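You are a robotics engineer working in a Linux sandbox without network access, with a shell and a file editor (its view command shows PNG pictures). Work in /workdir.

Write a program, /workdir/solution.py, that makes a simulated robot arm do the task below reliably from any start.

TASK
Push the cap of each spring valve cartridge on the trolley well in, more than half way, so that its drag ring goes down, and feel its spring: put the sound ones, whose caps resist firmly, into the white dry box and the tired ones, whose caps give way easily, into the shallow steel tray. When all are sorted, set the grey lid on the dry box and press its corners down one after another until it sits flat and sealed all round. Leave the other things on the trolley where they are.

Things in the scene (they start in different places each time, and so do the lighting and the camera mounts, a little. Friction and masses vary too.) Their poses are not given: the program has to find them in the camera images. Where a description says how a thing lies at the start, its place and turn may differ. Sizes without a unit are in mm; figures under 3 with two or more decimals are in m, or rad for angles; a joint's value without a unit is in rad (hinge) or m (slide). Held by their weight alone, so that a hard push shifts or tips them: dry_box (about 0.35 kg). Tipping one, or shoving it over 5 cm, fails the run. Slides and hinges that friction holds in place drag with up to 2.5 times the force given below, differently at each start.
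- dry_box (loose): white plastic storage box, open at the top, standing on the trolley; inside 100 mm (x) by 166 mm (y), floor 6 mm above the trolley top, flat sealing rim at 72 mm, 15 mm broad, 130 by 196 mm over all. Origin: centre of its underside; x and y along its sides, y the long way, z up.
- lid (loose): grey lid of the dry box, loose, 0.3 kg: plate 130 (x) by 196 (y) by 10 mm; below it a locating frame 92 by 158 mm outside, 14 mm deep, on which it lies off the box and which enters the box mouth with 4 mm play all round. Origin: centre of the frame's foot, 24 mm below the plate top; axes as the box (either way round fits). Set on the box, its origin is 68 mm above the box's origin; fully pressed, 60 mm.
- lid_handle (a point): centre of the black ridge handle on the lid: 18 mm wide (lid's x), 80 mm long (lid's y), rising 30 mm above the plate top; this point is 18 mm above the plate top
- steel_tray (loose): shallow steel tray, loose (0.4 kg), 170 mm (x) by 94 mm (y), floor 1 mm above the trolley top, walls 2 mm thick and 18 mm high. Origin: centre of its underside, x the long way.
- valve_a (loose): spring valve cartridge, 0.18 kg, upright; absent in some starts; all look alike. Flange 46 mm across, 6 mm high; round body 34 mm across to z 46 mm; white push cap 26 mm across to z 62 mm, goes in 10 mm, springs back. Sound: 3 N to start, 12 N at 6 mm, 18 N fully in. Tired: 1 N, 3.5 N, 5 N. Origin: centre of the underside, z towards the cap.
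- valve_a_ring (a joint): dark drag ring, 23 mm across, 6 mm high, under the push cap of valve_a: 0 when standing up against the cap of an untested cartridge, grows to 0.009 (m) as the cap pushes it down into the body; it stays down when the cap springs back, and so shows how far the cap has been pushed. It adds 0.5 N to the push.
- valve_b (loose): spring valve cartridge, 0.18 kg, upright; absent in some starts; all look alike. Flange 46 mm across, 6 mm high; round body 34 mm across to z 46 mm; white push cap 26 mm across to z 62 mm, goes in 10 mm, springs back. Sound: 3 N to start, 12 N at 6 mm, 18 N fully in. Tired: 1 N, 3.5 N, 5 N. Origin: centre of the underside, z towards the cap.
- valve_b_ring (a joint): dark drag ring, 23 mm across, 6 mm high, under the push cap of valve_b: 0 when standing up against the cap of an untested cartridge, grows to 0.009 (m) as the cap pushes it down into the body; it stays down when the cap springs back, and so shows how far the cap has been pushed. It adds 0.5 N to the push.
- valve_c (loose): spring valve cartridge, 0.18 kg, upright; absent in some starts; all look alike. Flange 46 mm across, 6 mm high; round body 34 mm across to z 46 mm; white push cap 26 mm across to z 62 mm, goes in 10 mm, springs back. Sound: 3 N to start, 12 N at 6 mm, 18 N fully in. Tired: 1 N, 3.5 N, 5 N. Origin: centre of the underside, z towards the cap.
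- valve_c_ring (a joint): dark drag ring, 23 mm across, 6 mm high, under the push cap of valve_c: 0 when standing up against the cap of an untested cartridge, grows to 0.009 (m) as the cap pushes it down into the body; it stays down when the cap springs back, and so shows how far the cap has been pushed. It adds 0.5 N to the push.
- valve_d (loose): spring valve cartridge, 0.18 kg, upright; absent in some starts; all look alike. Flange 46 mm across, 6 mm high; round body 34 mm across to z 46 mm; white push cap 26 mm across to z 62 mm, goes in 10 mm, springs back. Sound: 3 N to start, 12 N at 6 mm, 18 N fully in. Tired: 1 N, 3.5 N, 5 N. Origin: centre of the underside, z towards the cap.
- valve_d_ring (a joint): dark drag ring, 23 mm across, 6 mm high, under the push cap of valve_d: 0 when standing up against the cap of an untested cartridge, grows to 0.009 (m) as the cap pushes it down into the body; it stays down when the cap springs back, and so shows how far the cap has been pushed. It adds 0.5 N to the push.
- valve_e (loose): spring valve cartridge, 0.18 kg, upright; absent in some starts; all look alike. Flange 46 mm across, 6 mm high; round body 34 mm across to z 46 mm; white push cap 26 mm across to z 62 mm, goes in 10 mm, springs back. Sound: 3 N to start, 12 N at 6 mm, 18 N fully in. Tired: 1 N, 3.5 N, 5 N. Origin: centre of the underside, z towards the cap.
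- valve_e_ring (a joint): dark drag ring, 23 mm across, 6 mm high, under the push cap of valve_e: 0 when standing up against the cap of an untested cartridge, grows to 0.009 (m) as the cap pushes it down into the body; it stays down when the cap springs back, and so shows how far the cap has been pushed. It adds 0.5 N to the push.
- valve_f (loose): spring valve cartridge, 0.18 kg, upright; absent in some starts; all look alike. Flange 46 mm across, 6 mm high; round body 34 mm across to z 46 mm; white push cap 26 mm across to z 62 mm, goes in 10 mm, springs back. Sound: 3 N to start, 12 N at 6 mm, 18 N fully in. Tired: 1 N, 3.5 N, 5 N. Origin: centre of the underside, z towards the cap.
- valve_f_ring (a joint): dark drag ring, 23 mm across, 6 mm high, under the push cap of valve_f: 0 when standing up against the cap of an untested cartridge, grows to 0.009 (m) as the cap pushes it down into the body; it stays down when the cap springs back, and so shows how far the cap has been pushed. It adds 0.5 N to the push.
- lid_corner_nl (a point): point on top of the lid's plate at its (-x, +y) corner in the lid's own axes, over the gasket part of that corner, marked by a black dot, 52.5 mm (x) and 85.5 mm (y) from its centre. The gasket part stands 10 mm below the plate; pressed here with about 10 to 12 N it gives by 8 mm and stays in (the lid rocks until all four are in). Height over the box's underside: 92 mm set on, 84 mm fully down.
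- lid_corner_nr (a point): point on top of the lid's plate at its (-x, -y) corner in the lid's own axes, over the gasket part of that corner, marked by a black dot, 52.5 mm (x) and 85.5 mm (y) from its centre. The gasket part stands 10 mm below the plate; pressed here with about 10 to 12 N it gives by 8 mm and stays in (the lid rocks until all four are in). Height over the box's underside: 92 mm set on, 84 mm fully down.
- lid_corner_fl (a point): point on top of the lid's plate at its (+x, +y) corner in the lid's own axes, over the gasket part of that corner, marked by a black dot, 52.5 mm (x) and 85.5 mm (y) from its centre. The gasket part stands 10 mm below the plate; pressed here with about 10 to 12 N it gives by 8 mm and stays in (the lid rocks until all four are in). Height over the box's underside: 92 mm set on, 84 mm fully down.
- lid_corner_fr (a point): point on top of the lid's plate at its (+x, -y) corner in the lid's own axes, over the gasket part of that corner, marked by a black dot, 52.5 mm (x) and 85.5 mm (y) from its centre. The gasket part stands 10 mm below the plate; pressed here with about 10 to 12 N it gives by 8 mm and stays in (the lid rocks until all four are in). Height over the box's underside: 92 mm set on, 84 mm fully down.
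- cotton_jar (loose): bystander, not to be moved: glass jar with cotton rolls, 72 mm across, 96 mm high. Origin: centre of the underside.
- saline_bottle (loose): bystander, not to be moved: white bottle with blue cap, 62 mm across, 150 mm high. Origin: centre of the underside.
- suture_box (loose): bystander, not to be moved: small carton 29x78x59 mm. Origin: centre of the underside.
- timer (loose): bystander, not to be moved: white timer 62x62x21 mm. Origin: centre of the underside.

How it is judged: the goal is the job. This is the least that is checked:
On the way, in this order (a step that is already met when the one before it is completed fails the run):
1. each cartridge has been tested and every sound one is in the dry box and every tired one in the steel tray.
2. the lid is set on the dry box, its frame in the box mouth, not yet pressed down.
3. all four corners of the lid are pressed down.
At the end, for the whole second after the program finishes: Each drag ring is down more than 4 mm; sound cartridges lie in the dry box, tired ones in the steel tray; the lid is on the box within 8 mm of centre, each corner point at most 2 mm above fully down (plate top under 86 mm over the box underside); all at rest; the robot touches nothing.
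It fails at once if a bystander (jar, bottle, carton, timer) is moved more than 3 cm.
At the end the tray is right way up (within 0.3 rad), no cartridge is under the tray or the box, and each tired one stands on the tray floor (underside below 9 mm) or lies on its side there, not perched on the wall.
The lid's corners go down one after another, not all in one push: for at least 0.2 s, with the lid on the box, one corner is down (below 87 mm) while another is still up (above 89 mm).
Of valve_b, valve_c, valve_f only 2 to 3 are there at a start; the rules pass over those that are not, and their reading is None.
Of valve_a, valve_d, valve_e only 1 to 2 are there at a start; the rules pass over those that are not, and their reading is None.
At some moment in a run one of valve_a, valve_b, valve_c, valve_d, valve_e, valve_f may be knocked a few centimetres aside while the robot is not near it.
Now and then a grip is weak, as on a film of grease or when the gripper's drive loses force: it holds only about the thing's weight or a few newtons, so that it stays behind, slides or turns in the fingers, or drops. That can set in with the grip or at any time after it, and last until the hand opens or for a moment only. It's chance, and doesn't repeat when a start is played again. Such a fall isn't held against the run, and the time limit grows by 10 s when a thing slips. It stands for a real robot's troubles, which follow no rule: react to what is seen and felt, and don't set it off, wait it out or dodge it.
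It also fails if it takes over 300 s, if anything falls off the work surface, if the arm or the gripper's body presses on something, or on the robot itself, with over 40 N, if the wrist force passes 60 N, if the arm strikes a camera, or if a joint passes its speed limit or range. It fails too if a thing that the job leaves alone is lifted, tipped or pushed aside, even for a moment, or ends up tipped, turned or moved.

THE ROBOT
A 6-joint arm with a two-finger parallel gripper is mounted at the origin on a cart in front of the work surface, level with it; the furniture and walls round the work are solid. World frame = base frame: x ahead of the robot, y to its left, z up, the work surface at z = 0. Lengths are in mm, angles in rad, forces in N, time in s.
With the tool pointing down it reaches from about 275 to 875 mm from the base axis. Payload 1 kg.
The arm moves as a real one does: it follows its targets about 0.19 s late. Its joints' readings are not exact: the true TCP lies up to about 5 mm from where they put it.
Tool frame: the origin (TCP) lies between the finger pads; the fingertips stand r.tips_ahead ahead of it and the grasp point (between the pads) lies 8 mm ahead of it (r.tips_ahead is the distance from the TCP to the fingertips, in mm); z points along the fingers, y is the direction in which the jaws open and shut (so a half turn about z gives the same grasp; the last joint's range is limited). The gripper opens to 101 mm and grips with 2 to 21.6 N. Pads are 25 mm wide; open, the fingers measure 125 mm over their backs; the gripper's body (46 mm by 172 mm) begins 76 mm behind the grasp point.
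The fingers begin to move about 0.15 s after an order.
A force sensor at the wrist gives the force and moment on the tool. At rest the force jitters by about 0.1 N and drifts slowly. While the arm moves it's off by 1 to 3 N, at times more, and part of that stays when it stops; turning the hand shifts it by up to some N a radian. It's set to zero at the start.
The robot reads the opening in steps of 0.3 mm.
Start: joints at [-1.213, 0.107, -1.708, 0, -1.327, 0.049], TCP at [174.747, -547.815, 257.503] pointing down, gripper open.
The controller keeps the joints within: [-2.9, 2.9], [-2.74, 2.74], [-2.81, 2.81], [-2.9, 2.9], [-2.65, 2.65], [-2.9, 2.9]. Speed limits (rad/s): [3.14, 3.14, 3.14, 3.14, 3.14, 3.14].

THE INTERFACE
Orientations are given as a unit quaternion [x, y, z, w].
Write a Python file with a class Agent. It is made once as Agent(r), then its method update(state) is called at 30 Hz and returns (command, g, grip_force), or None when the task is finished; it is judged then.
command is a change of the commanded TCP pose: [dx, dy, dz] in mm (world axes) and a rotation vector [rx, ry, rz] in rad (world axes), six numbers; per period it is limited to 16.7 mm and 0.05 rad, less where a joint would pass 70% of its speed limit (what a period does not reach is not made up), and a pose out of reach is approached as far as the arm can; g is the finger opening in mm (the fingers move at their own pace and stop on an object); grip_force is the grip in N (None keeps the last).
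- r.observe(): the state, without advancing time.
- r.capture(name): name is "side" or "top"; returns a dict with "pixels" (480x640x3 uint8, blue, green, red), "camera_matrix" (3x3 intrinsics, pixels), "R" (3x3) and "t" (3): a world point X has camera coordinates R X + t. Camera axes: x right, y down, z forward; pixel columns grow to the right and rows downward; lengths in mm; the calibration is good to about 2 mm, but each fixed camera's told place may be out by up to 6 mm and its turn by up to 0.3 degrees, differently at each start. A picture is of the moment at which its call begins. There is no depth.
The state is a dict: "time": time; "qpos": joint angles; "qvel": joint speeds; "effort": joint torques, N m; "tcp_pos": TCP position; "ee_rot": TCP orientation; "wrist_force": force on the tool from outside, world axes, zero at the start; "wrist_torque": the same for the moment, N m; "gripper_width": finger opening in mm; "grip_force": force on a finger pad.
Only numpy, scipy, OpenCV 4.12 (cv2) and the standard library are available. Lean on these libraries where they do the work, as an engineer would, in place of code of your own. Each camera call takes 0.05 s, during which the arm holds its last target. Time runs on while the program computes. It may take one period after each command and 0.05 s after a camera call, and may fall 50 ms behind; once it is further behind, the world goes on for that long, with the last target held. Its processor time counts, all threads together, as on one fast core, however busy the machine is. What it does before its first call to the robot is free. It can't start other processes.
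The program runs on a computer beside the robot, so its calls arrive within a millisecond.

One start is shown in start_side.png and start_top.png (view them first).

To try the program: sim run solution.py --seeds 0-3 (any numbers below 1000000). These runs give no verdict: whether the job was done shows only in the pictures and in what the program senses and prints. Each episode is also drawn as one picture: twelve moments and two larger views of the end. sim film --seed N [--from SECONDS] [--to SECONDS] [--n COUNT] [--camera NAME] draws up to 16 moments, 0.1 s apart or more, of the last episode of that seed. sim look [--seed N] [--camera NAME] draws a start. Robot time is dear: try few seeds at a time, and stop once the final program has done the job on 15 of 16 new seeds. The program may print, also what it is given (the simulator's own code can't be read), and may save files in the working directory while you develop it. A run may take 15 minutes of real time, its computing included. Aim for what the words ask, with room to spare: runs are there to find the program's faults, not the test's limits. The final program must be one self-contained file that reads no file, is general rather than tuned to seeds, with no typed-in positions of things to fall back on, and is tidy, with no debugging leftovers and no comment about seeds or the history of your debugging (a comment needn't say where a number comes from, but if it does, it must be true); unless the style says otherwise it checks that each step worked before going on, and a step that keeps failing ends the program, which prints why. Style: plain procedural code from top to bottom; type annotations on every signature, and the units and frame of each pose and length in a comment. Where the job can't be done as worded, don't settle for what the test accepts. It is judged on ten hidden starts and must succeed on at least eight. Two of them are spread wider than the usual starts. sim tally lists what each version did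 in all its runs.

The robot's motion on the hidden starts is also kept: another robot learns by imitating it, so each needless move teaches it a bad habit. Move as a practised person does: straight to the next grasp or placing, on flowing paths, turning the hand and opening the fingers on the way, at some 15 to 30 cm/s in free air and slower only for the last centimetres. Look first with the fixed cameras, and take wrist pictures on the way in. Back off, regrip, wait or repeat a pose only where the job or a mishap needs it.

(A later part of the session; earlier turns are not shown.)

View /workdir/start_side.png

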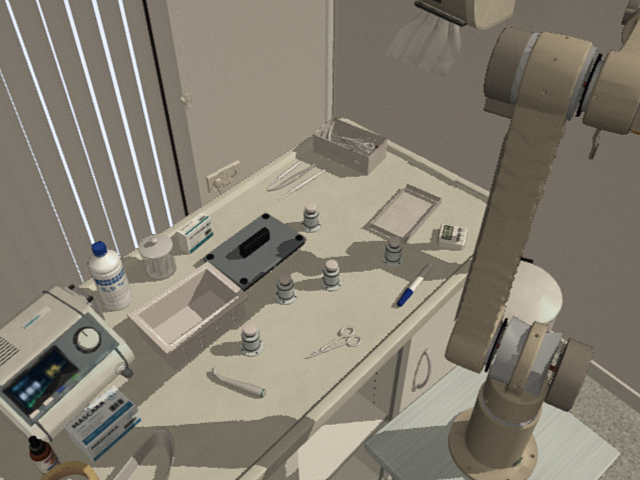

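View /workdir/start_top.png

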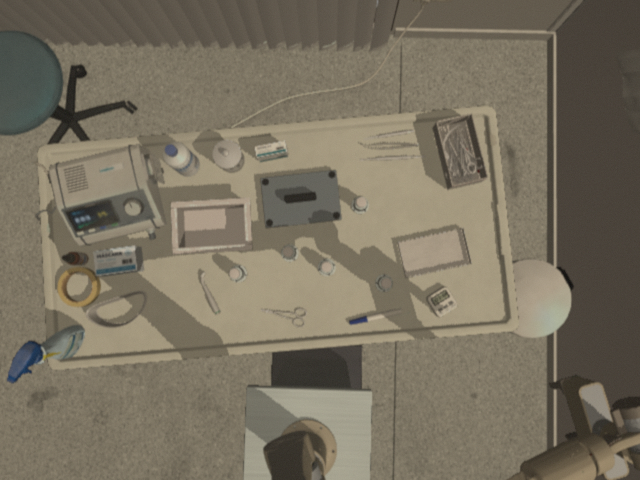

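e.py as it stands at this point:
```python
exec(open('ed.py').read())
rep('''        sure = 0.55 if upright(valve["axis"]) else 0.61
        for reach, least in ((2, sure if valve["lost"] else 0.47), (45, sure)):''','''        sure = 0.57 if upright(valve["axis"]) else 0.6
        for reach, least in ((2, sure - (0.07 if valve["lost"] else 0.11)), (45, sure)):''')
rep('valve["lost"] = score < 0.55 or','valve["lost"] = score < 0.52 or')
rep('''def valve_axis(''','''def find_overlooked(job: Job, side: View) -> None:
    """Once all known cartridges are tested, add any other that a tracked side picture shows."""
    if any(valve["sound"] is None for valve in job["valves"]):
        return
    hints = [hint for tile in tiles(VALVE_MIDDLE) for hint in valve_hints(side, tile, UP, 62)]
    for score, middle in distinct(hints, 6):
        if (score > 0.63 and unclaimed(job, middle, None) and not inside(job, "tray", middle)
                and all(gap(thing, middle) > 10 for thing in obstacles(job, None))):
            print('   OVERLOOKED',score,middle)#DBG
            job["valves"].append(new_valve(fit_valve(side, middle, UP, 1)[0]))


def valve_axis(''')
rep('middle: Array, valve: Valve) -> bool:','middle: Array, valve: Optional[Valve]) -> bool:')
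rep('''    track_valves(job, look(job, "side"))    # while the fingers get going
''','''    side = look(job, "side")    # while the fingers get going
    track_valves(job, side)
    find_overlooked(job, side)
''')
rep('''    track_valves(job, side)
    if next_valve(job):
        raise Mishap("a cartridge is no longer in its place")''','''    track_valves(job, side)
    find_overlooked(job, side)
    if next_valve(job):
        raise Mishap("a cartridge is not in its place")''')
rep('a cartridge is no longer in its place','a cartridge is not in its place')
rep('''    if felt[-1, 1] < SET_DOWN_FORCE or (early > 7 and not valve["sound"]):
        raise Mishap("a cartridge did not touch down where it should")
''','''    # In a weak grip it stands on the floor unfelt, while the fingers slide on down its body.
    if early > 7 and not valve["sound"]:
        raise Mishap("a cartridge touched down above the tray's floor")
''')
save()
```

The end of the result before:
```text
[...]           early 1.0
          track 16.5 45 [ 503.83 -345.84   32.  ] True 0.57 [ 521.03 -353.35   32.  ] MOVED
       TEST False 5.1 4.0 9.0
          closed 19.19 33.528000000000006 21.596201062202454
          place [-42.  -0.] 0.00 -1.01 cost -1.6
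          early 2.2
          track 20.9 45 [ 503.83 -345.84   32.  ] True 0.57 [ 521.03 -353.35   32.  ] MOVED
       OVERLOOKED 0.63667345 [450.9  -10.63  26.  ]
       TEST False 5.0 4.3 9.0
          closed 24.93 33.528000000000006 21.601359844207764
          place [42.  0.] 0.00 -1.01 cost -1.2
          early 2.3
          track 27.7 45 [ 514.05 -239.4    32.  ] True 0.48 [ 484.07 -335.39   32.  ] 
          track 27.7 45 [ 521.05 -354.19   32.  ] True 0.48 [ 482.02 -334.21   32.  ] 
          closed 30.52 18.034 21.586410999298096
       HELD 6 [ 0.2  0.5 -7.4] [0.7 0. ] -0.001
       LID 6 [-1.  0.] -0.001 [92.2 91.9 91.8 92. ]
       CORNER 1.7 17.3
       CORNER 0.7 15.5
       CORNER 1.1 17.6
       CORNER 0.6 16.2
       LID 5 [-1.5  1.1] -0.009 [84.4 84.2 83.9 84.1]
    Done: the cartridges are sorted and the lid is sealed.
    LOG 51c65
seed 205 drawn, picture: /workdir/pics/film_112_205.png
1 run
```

```bash
cd /workdir && cat > e.py <<'EOF'
exec(open('ed.py').read())
rep('''        sure = 0.57 if upright(valve["axis"]) else 0.6
''','''        sure = (0.57 if upright(valve["axis"]) else 0.6) - (0.03 if boxed else 0.0)
''')
save()
EOF
python3 e.py; grep -v '#DBG' work.py > solution.py; awk 'length>100{print FNR": "length}' solution.py; for s in 400-403 404-407; do sim run solution.py --seeds $s | grep -v -e drawn -e printed; done
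cat > ends.py <<'EOF'
import cv2,glob,sys,os,numpy as np
o=[]
for s in range(int(sys.argv[1]),int(sys.argv[1])+8):
    im=cv2.imread(max(glob.glob('pics/film_*_%d.png'%s),key=os.path.getmtime))
    a=cv2.resize(im[50:190,50:265],(338,220),interpolation=cv2.INTER_CUBIC); b=im[805:1025,710:1090].copy(); c=im[795:1015,140:470]
    cv2.putText(a,str(s),(5,25),0,.8,(0,0,255),2); o.append(np.hstack([a,b,c]))
cv2.imwrite('pics/end0.png',np.vstack([np.hstack(o[i:i+2]) for i in range(0,8,2)]))
EOF
python3 ends.py 400
```

View /workdir/pics/end0.png

```text
seed 400: ran (40.64 s, 0.84 s of it while the program computed)
  peaks (forces smoothed over 0.04 s; joint_speed as a share of its limit): {'wrist_N': 22.27, 'joint_speed': 0.28}
    Done: the cartridges are sorted and the lid is sealed.
seed 401: ran (56.41 s, 0.97 s of it while the program computed)
  peaks (forces smoothed over 0.04 s; joint_speed as a share of its limit): {'wrist_N': 20.45, 'joint_speed': 0.53}
    At 33.2 s something is in the way where a cartridge is to go.
    Done: the cartridges are sorted and the lid is sealed.
seed 402: ran (53.0 s, 0.9 s of it while the program computed)
  peaks (forces smoothed over 0.04 s; joint_speed as a share of its limit): {'wrist_N': 21.45, 'joint_speed': 0.27}
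    Done: the cartridges are sorted and the lid is sealed.
seed 403: ran (37.88 s, 0.92 s of it while the program computed)
  peaks (forces smoothed over 0.04 s; joint_speed as a share of its limit): {'wrist_N': 19.82, 'joint_speed': 0.23}
    Done: the cartridges are sorted and the lid is sealed.
4 run
seed 404: ran (38.22 s, 0.85 s of it while the program computed)
  peaks (forces smoothed over 0.04 s; joint_speed as a share of its limit): {'wrist_N': 21.81, 'joint_speed': 0.25}
    Done: the cartridges are sorted and the lid is sealed.
seed 405: ran (51.68 s, 0.85 s of it while the program computed)
  peaks (forces smoothed over 0.04 s; joint_speed as a share of its limit): {'wrist_N': 17.79, 'joint_speed': 0.24}
    Done: the cartridges are sorted and the lid is sealed.
seed 406: ran (40.26 s, 0.86 s of it while the program computed)
  peaks (forces smoothed over 0.04 s; joint_speed as a share of its limit): {'wrist_N': 21.04, 'joint_speed': 0.29}
    Done: the cartridges are sorted and the lid is sealed.
seed 407: ran (40.66 s, 0.89 s of it while the program computed)
  peaks (forces smoothed over 0.04 s; joint_speed as a share of its limit): {'wrist_N': 22.14, 'joint_speed': 0.27}
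    Done: the cartridges are sorted and the lid is sealed.
4 run
```

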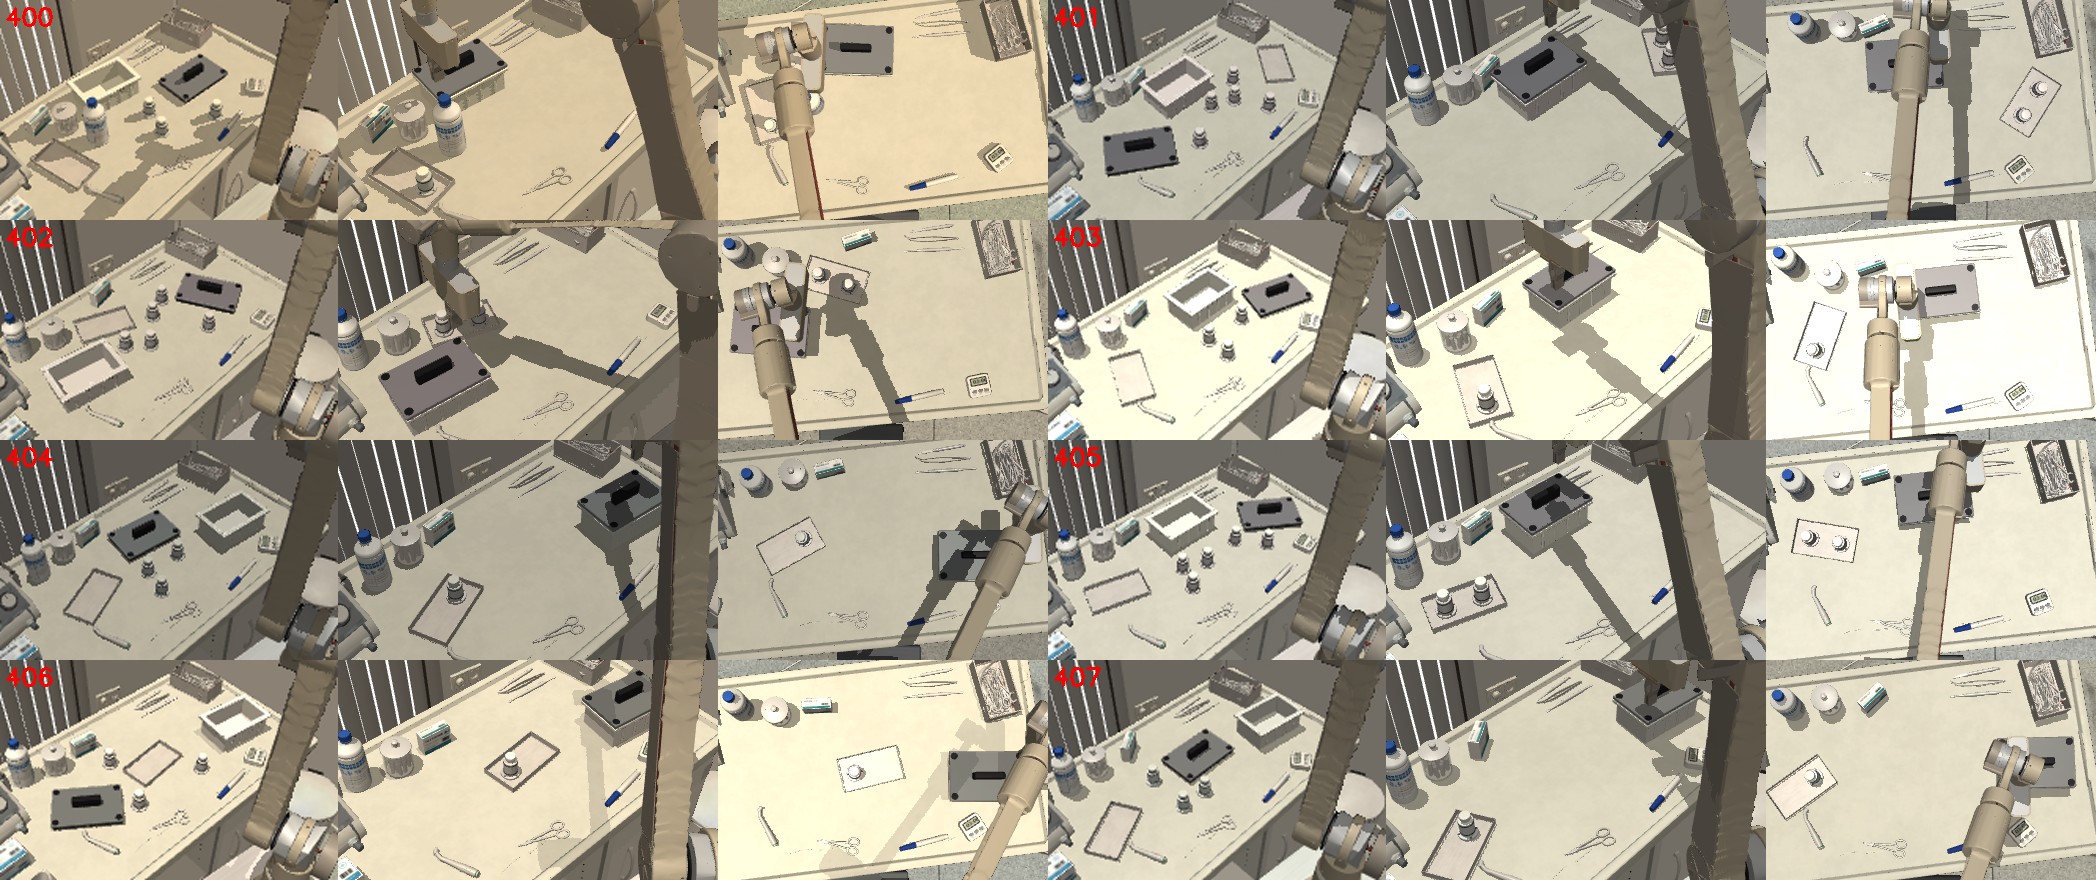

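```bash
cd /workdir && sim film --seed 401 --from 29 --to 39 --n 16; python3 - <<'EOF'
import cv2,glob,os,numpy as np
f=max(glob.glob('/workdir/pics/part_*401.png'),key=os.path.getmtime); im=cv2.imread(f)
h,w=225,300
o=[cv2.resize(im[r*h+60:r*h+150,c*w+110:c*w+220],None,fx=4,fy=4,interpolation=cv2.INTER_CUBIC) for r in range(4) for c in range(4)]
cv2.imwrite('/workdir/pics/z2.png',np.vstack([np.hstack(o[i:i+4]) for i in range(0,16,4)]))
EOF
for s in 408-411 412-415; do sim run solution.py --seeds $s | grep -v -e drawn -e printed; done; python3 ends.py 408; sim tally | tail -3
```

View /workdir/pics/z2.png

View /workdir/pics/end0.png

```text
picture: /workdir/pics/part_4_401.png
seed 408: ran (45.76 s, 0.99 s of it while the program computed)
  peaks (forces smoothed over 0.04 s; joint_speed as a share of its limit): {'wrist_N': 21.19, 'joint_speed': 0.31}
    Done: the cartridges are sorted and the lid is sealed.
seed 409: ran (51.98 s, 0.97 s of it while the program computed)
  peaks (forces smoothed over 0.04 s; joint_speed as a share of its limit): {'wrist_N': 21.05, 'joint_speed': 0.52}
    Done: the cartridges are sorted and the lid is sealed.
seed 410: ran (51.77 s, 0.93 s of it while the program computed)
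  peaks (forces smoothed over 0.04 s; joint_speed as a share of its limit): {'wrist_N': 18.49, 'joint_speed': 0.25}
    Done: the cartridges are sorted and the lid is sealed.
seed 411: ran (45.03 s, 0.96 s of it while the program computed)
  peaks (forces smoothed over 0.04 s; joint_speed as a share of its limit): {'wrist_N': 19.99, 'joint_speed': 0.5}
    Done: the cartridges are sorted and the lid is sealed.
4 run
seed 412: ran (51.09 s, 0.86 s of it while the program computed)
  peaks (forces smoothed over 0.04 s; joint_speed as a share of its limit): {'wrist_N': 19.34, 'joint_speed': 0.37}
    Done: the cartridges are sorted and the lid is sealed.
seed 413: ran (42.85 s, 0.88 s of it while the program computed)
  peaks (forces smoothed over 0.04 s; joint_speed as a share of its limit): {'wrist_N': 23.1, 'joint_speed': 0.3}
    Done: the cartridges are sorted and the lid is sealed.
seed 414: ran (44.44 s, 0.91 s of it while the program computed)
  peaks (forces smoothed over 0.04 s; joint_speed as a share of its limit): {'wrist_N': 19.96, 'joint_speed': 0.26}
    Done: the cartridges are sorted and the lid is sealed.
seed 415: ran (38.4 s, 0.7 s of it while the program computed)
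  peaks (forces smoothed over 0.04 s; joint_speed as a share of its limit): {'wrist_N': 21.38, 'joint_speed': 0.32}
    Done: the cartridges are sorted and the lid is sealed.
4 run
version 9, dev.py: 3 runs, on seeds 205,211,215; peak wrist force 21 N, highest fall 0 mm, largest shift of a thing to be left alone 0 mm
version 10, devmiss.py: 1 runs, on seeds 205; peak wrist force 19 N, highest fall 0 mm, largest shift of a thing to be left alone 0 mm
version 11, solution.py as it stands: 16 runs, on seeds 400-415; peak wrist force 23 N, highest fall 0 mm, largest shift of a thing to be left alone 0 mm
```

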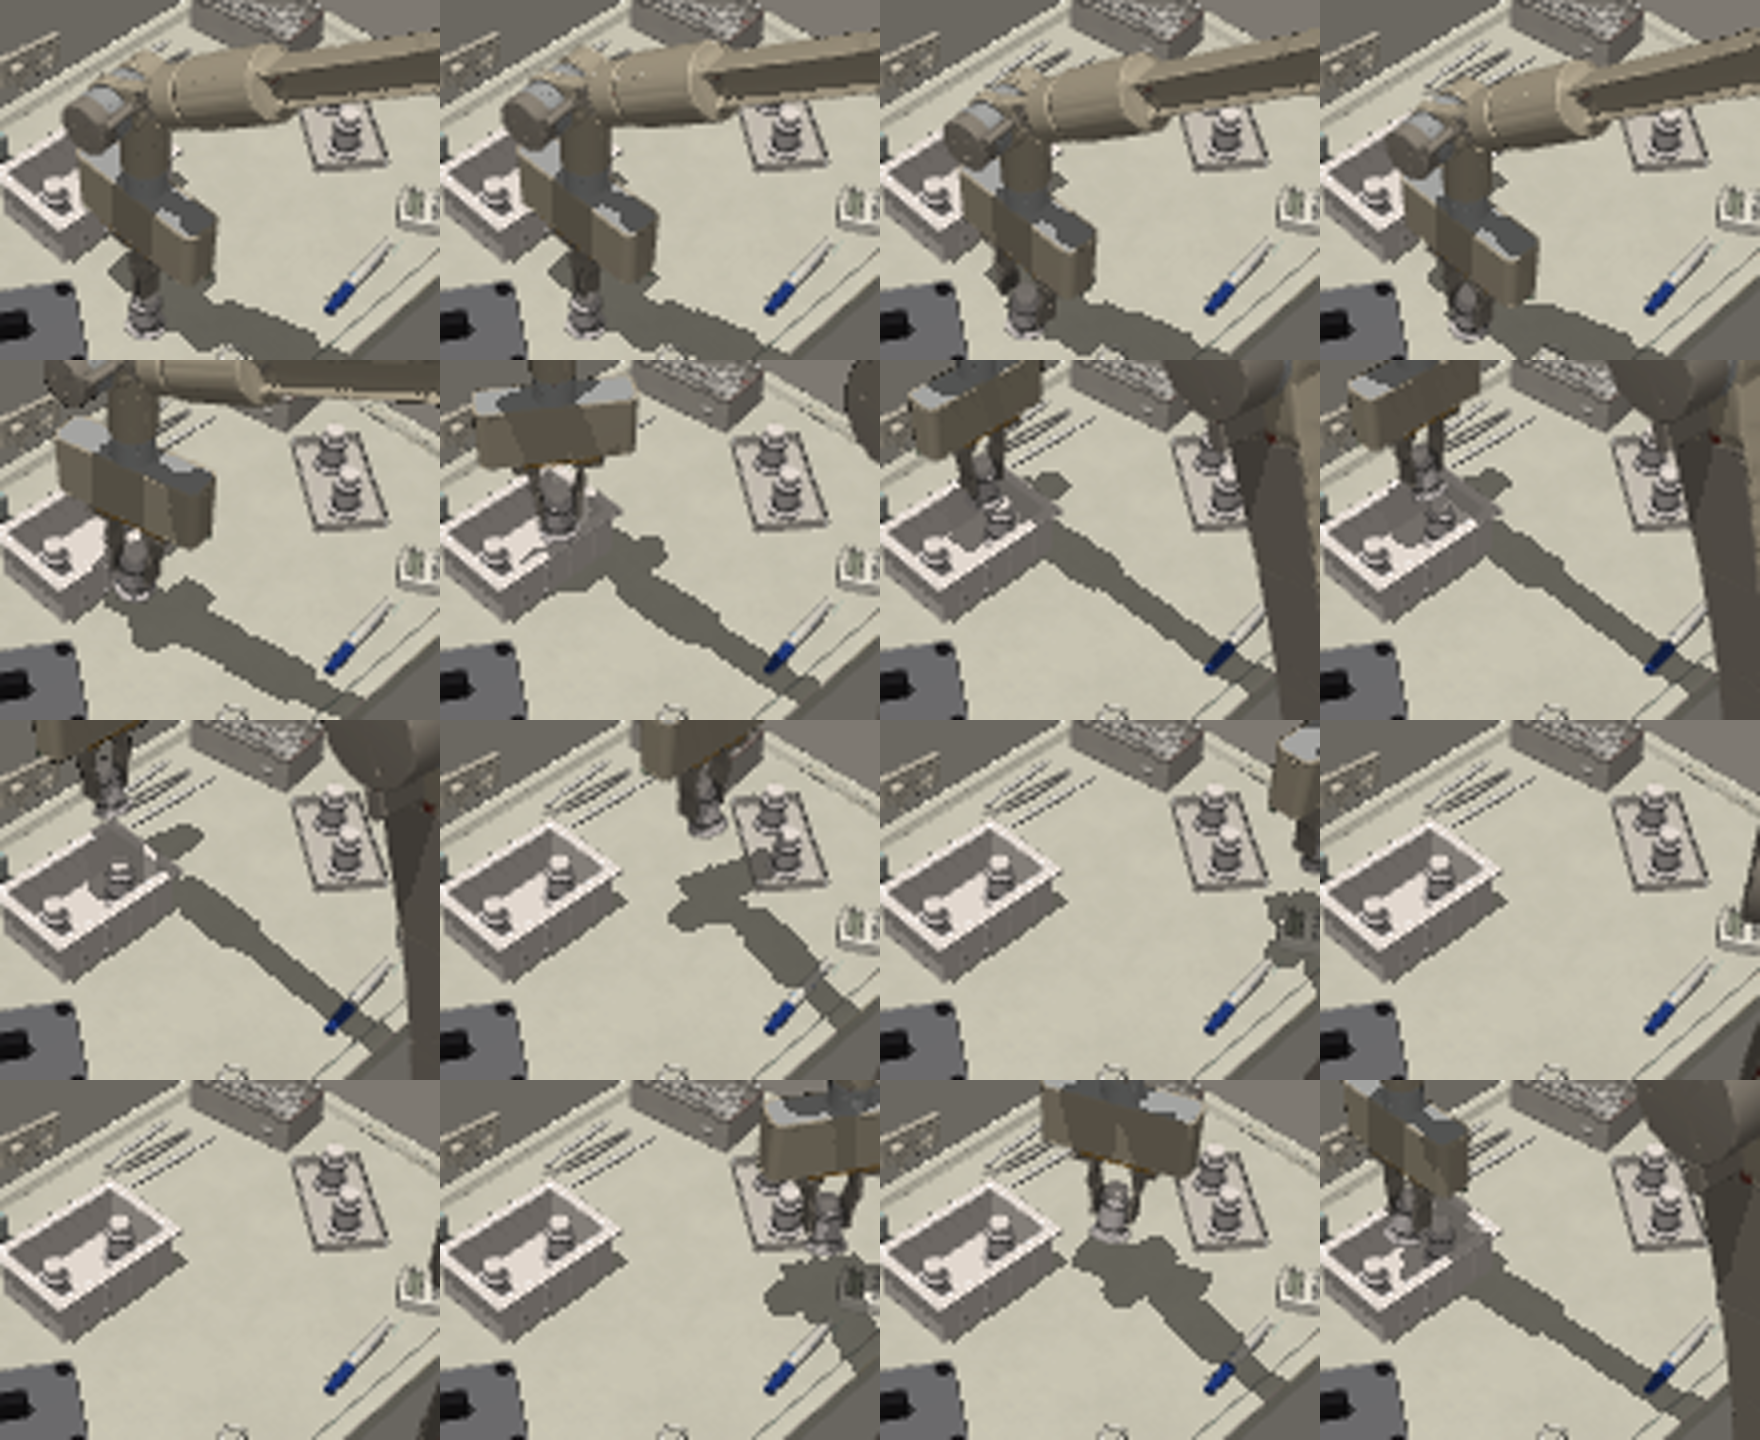

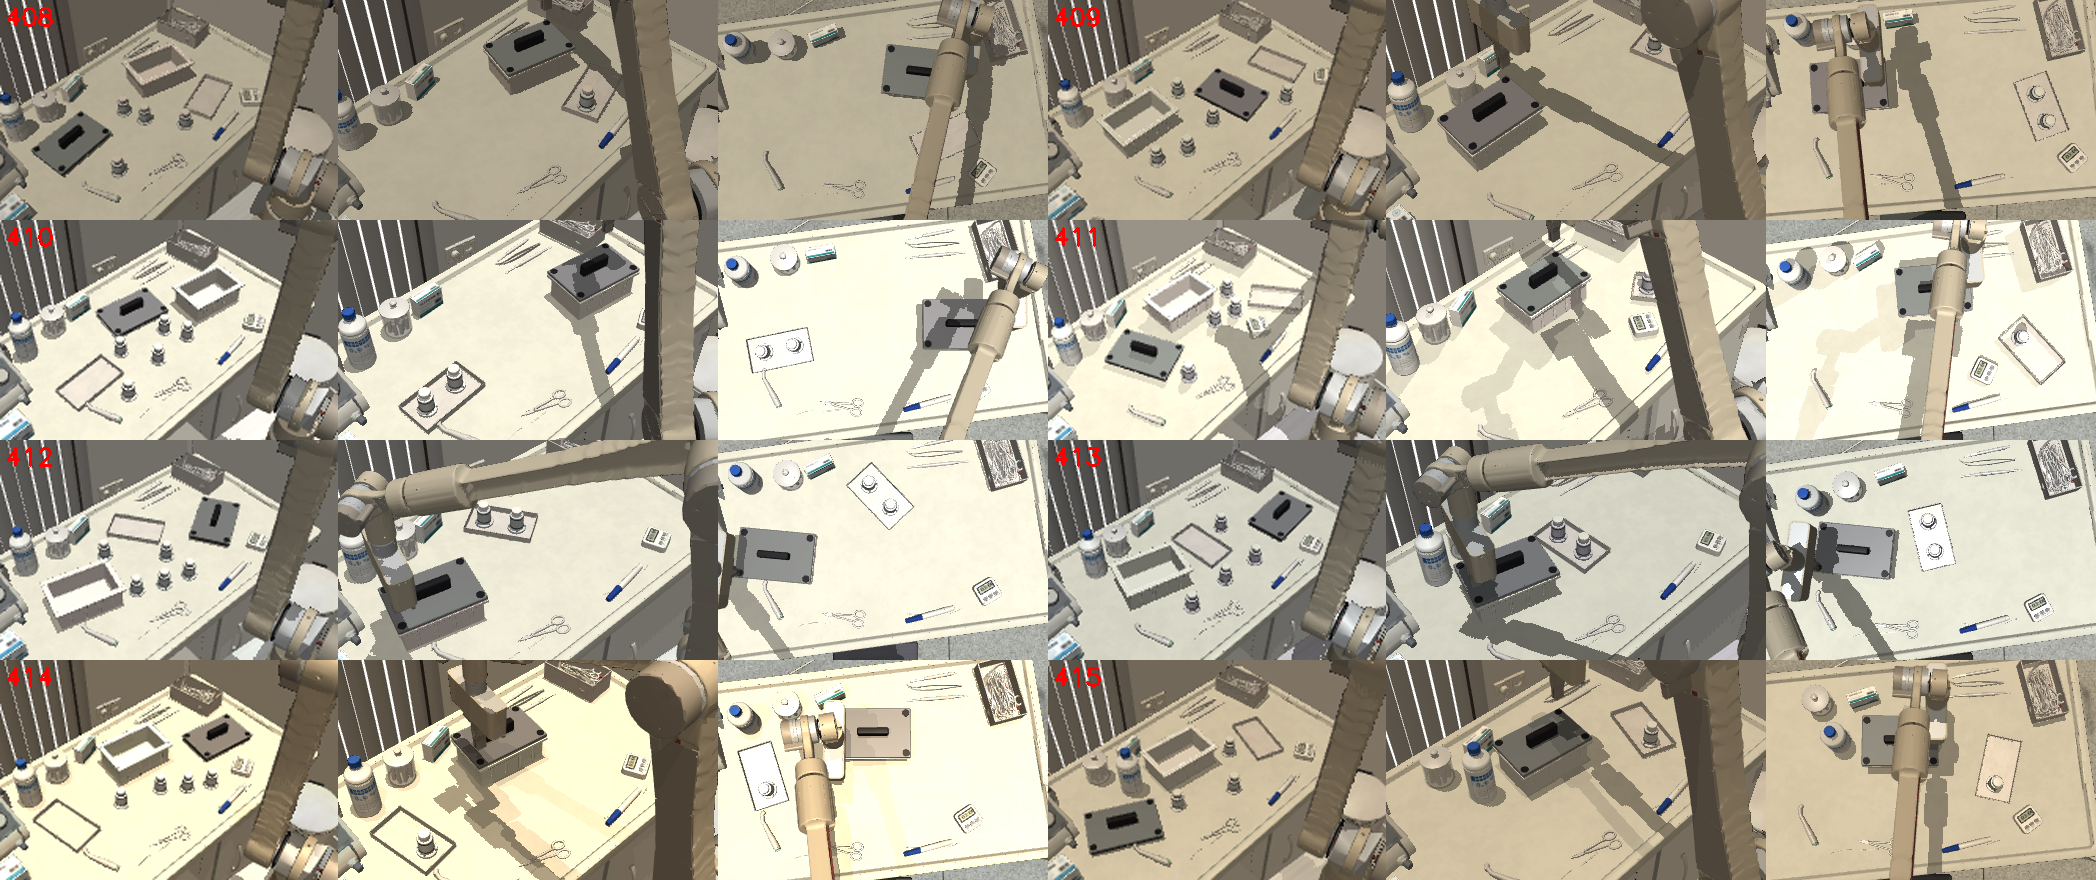

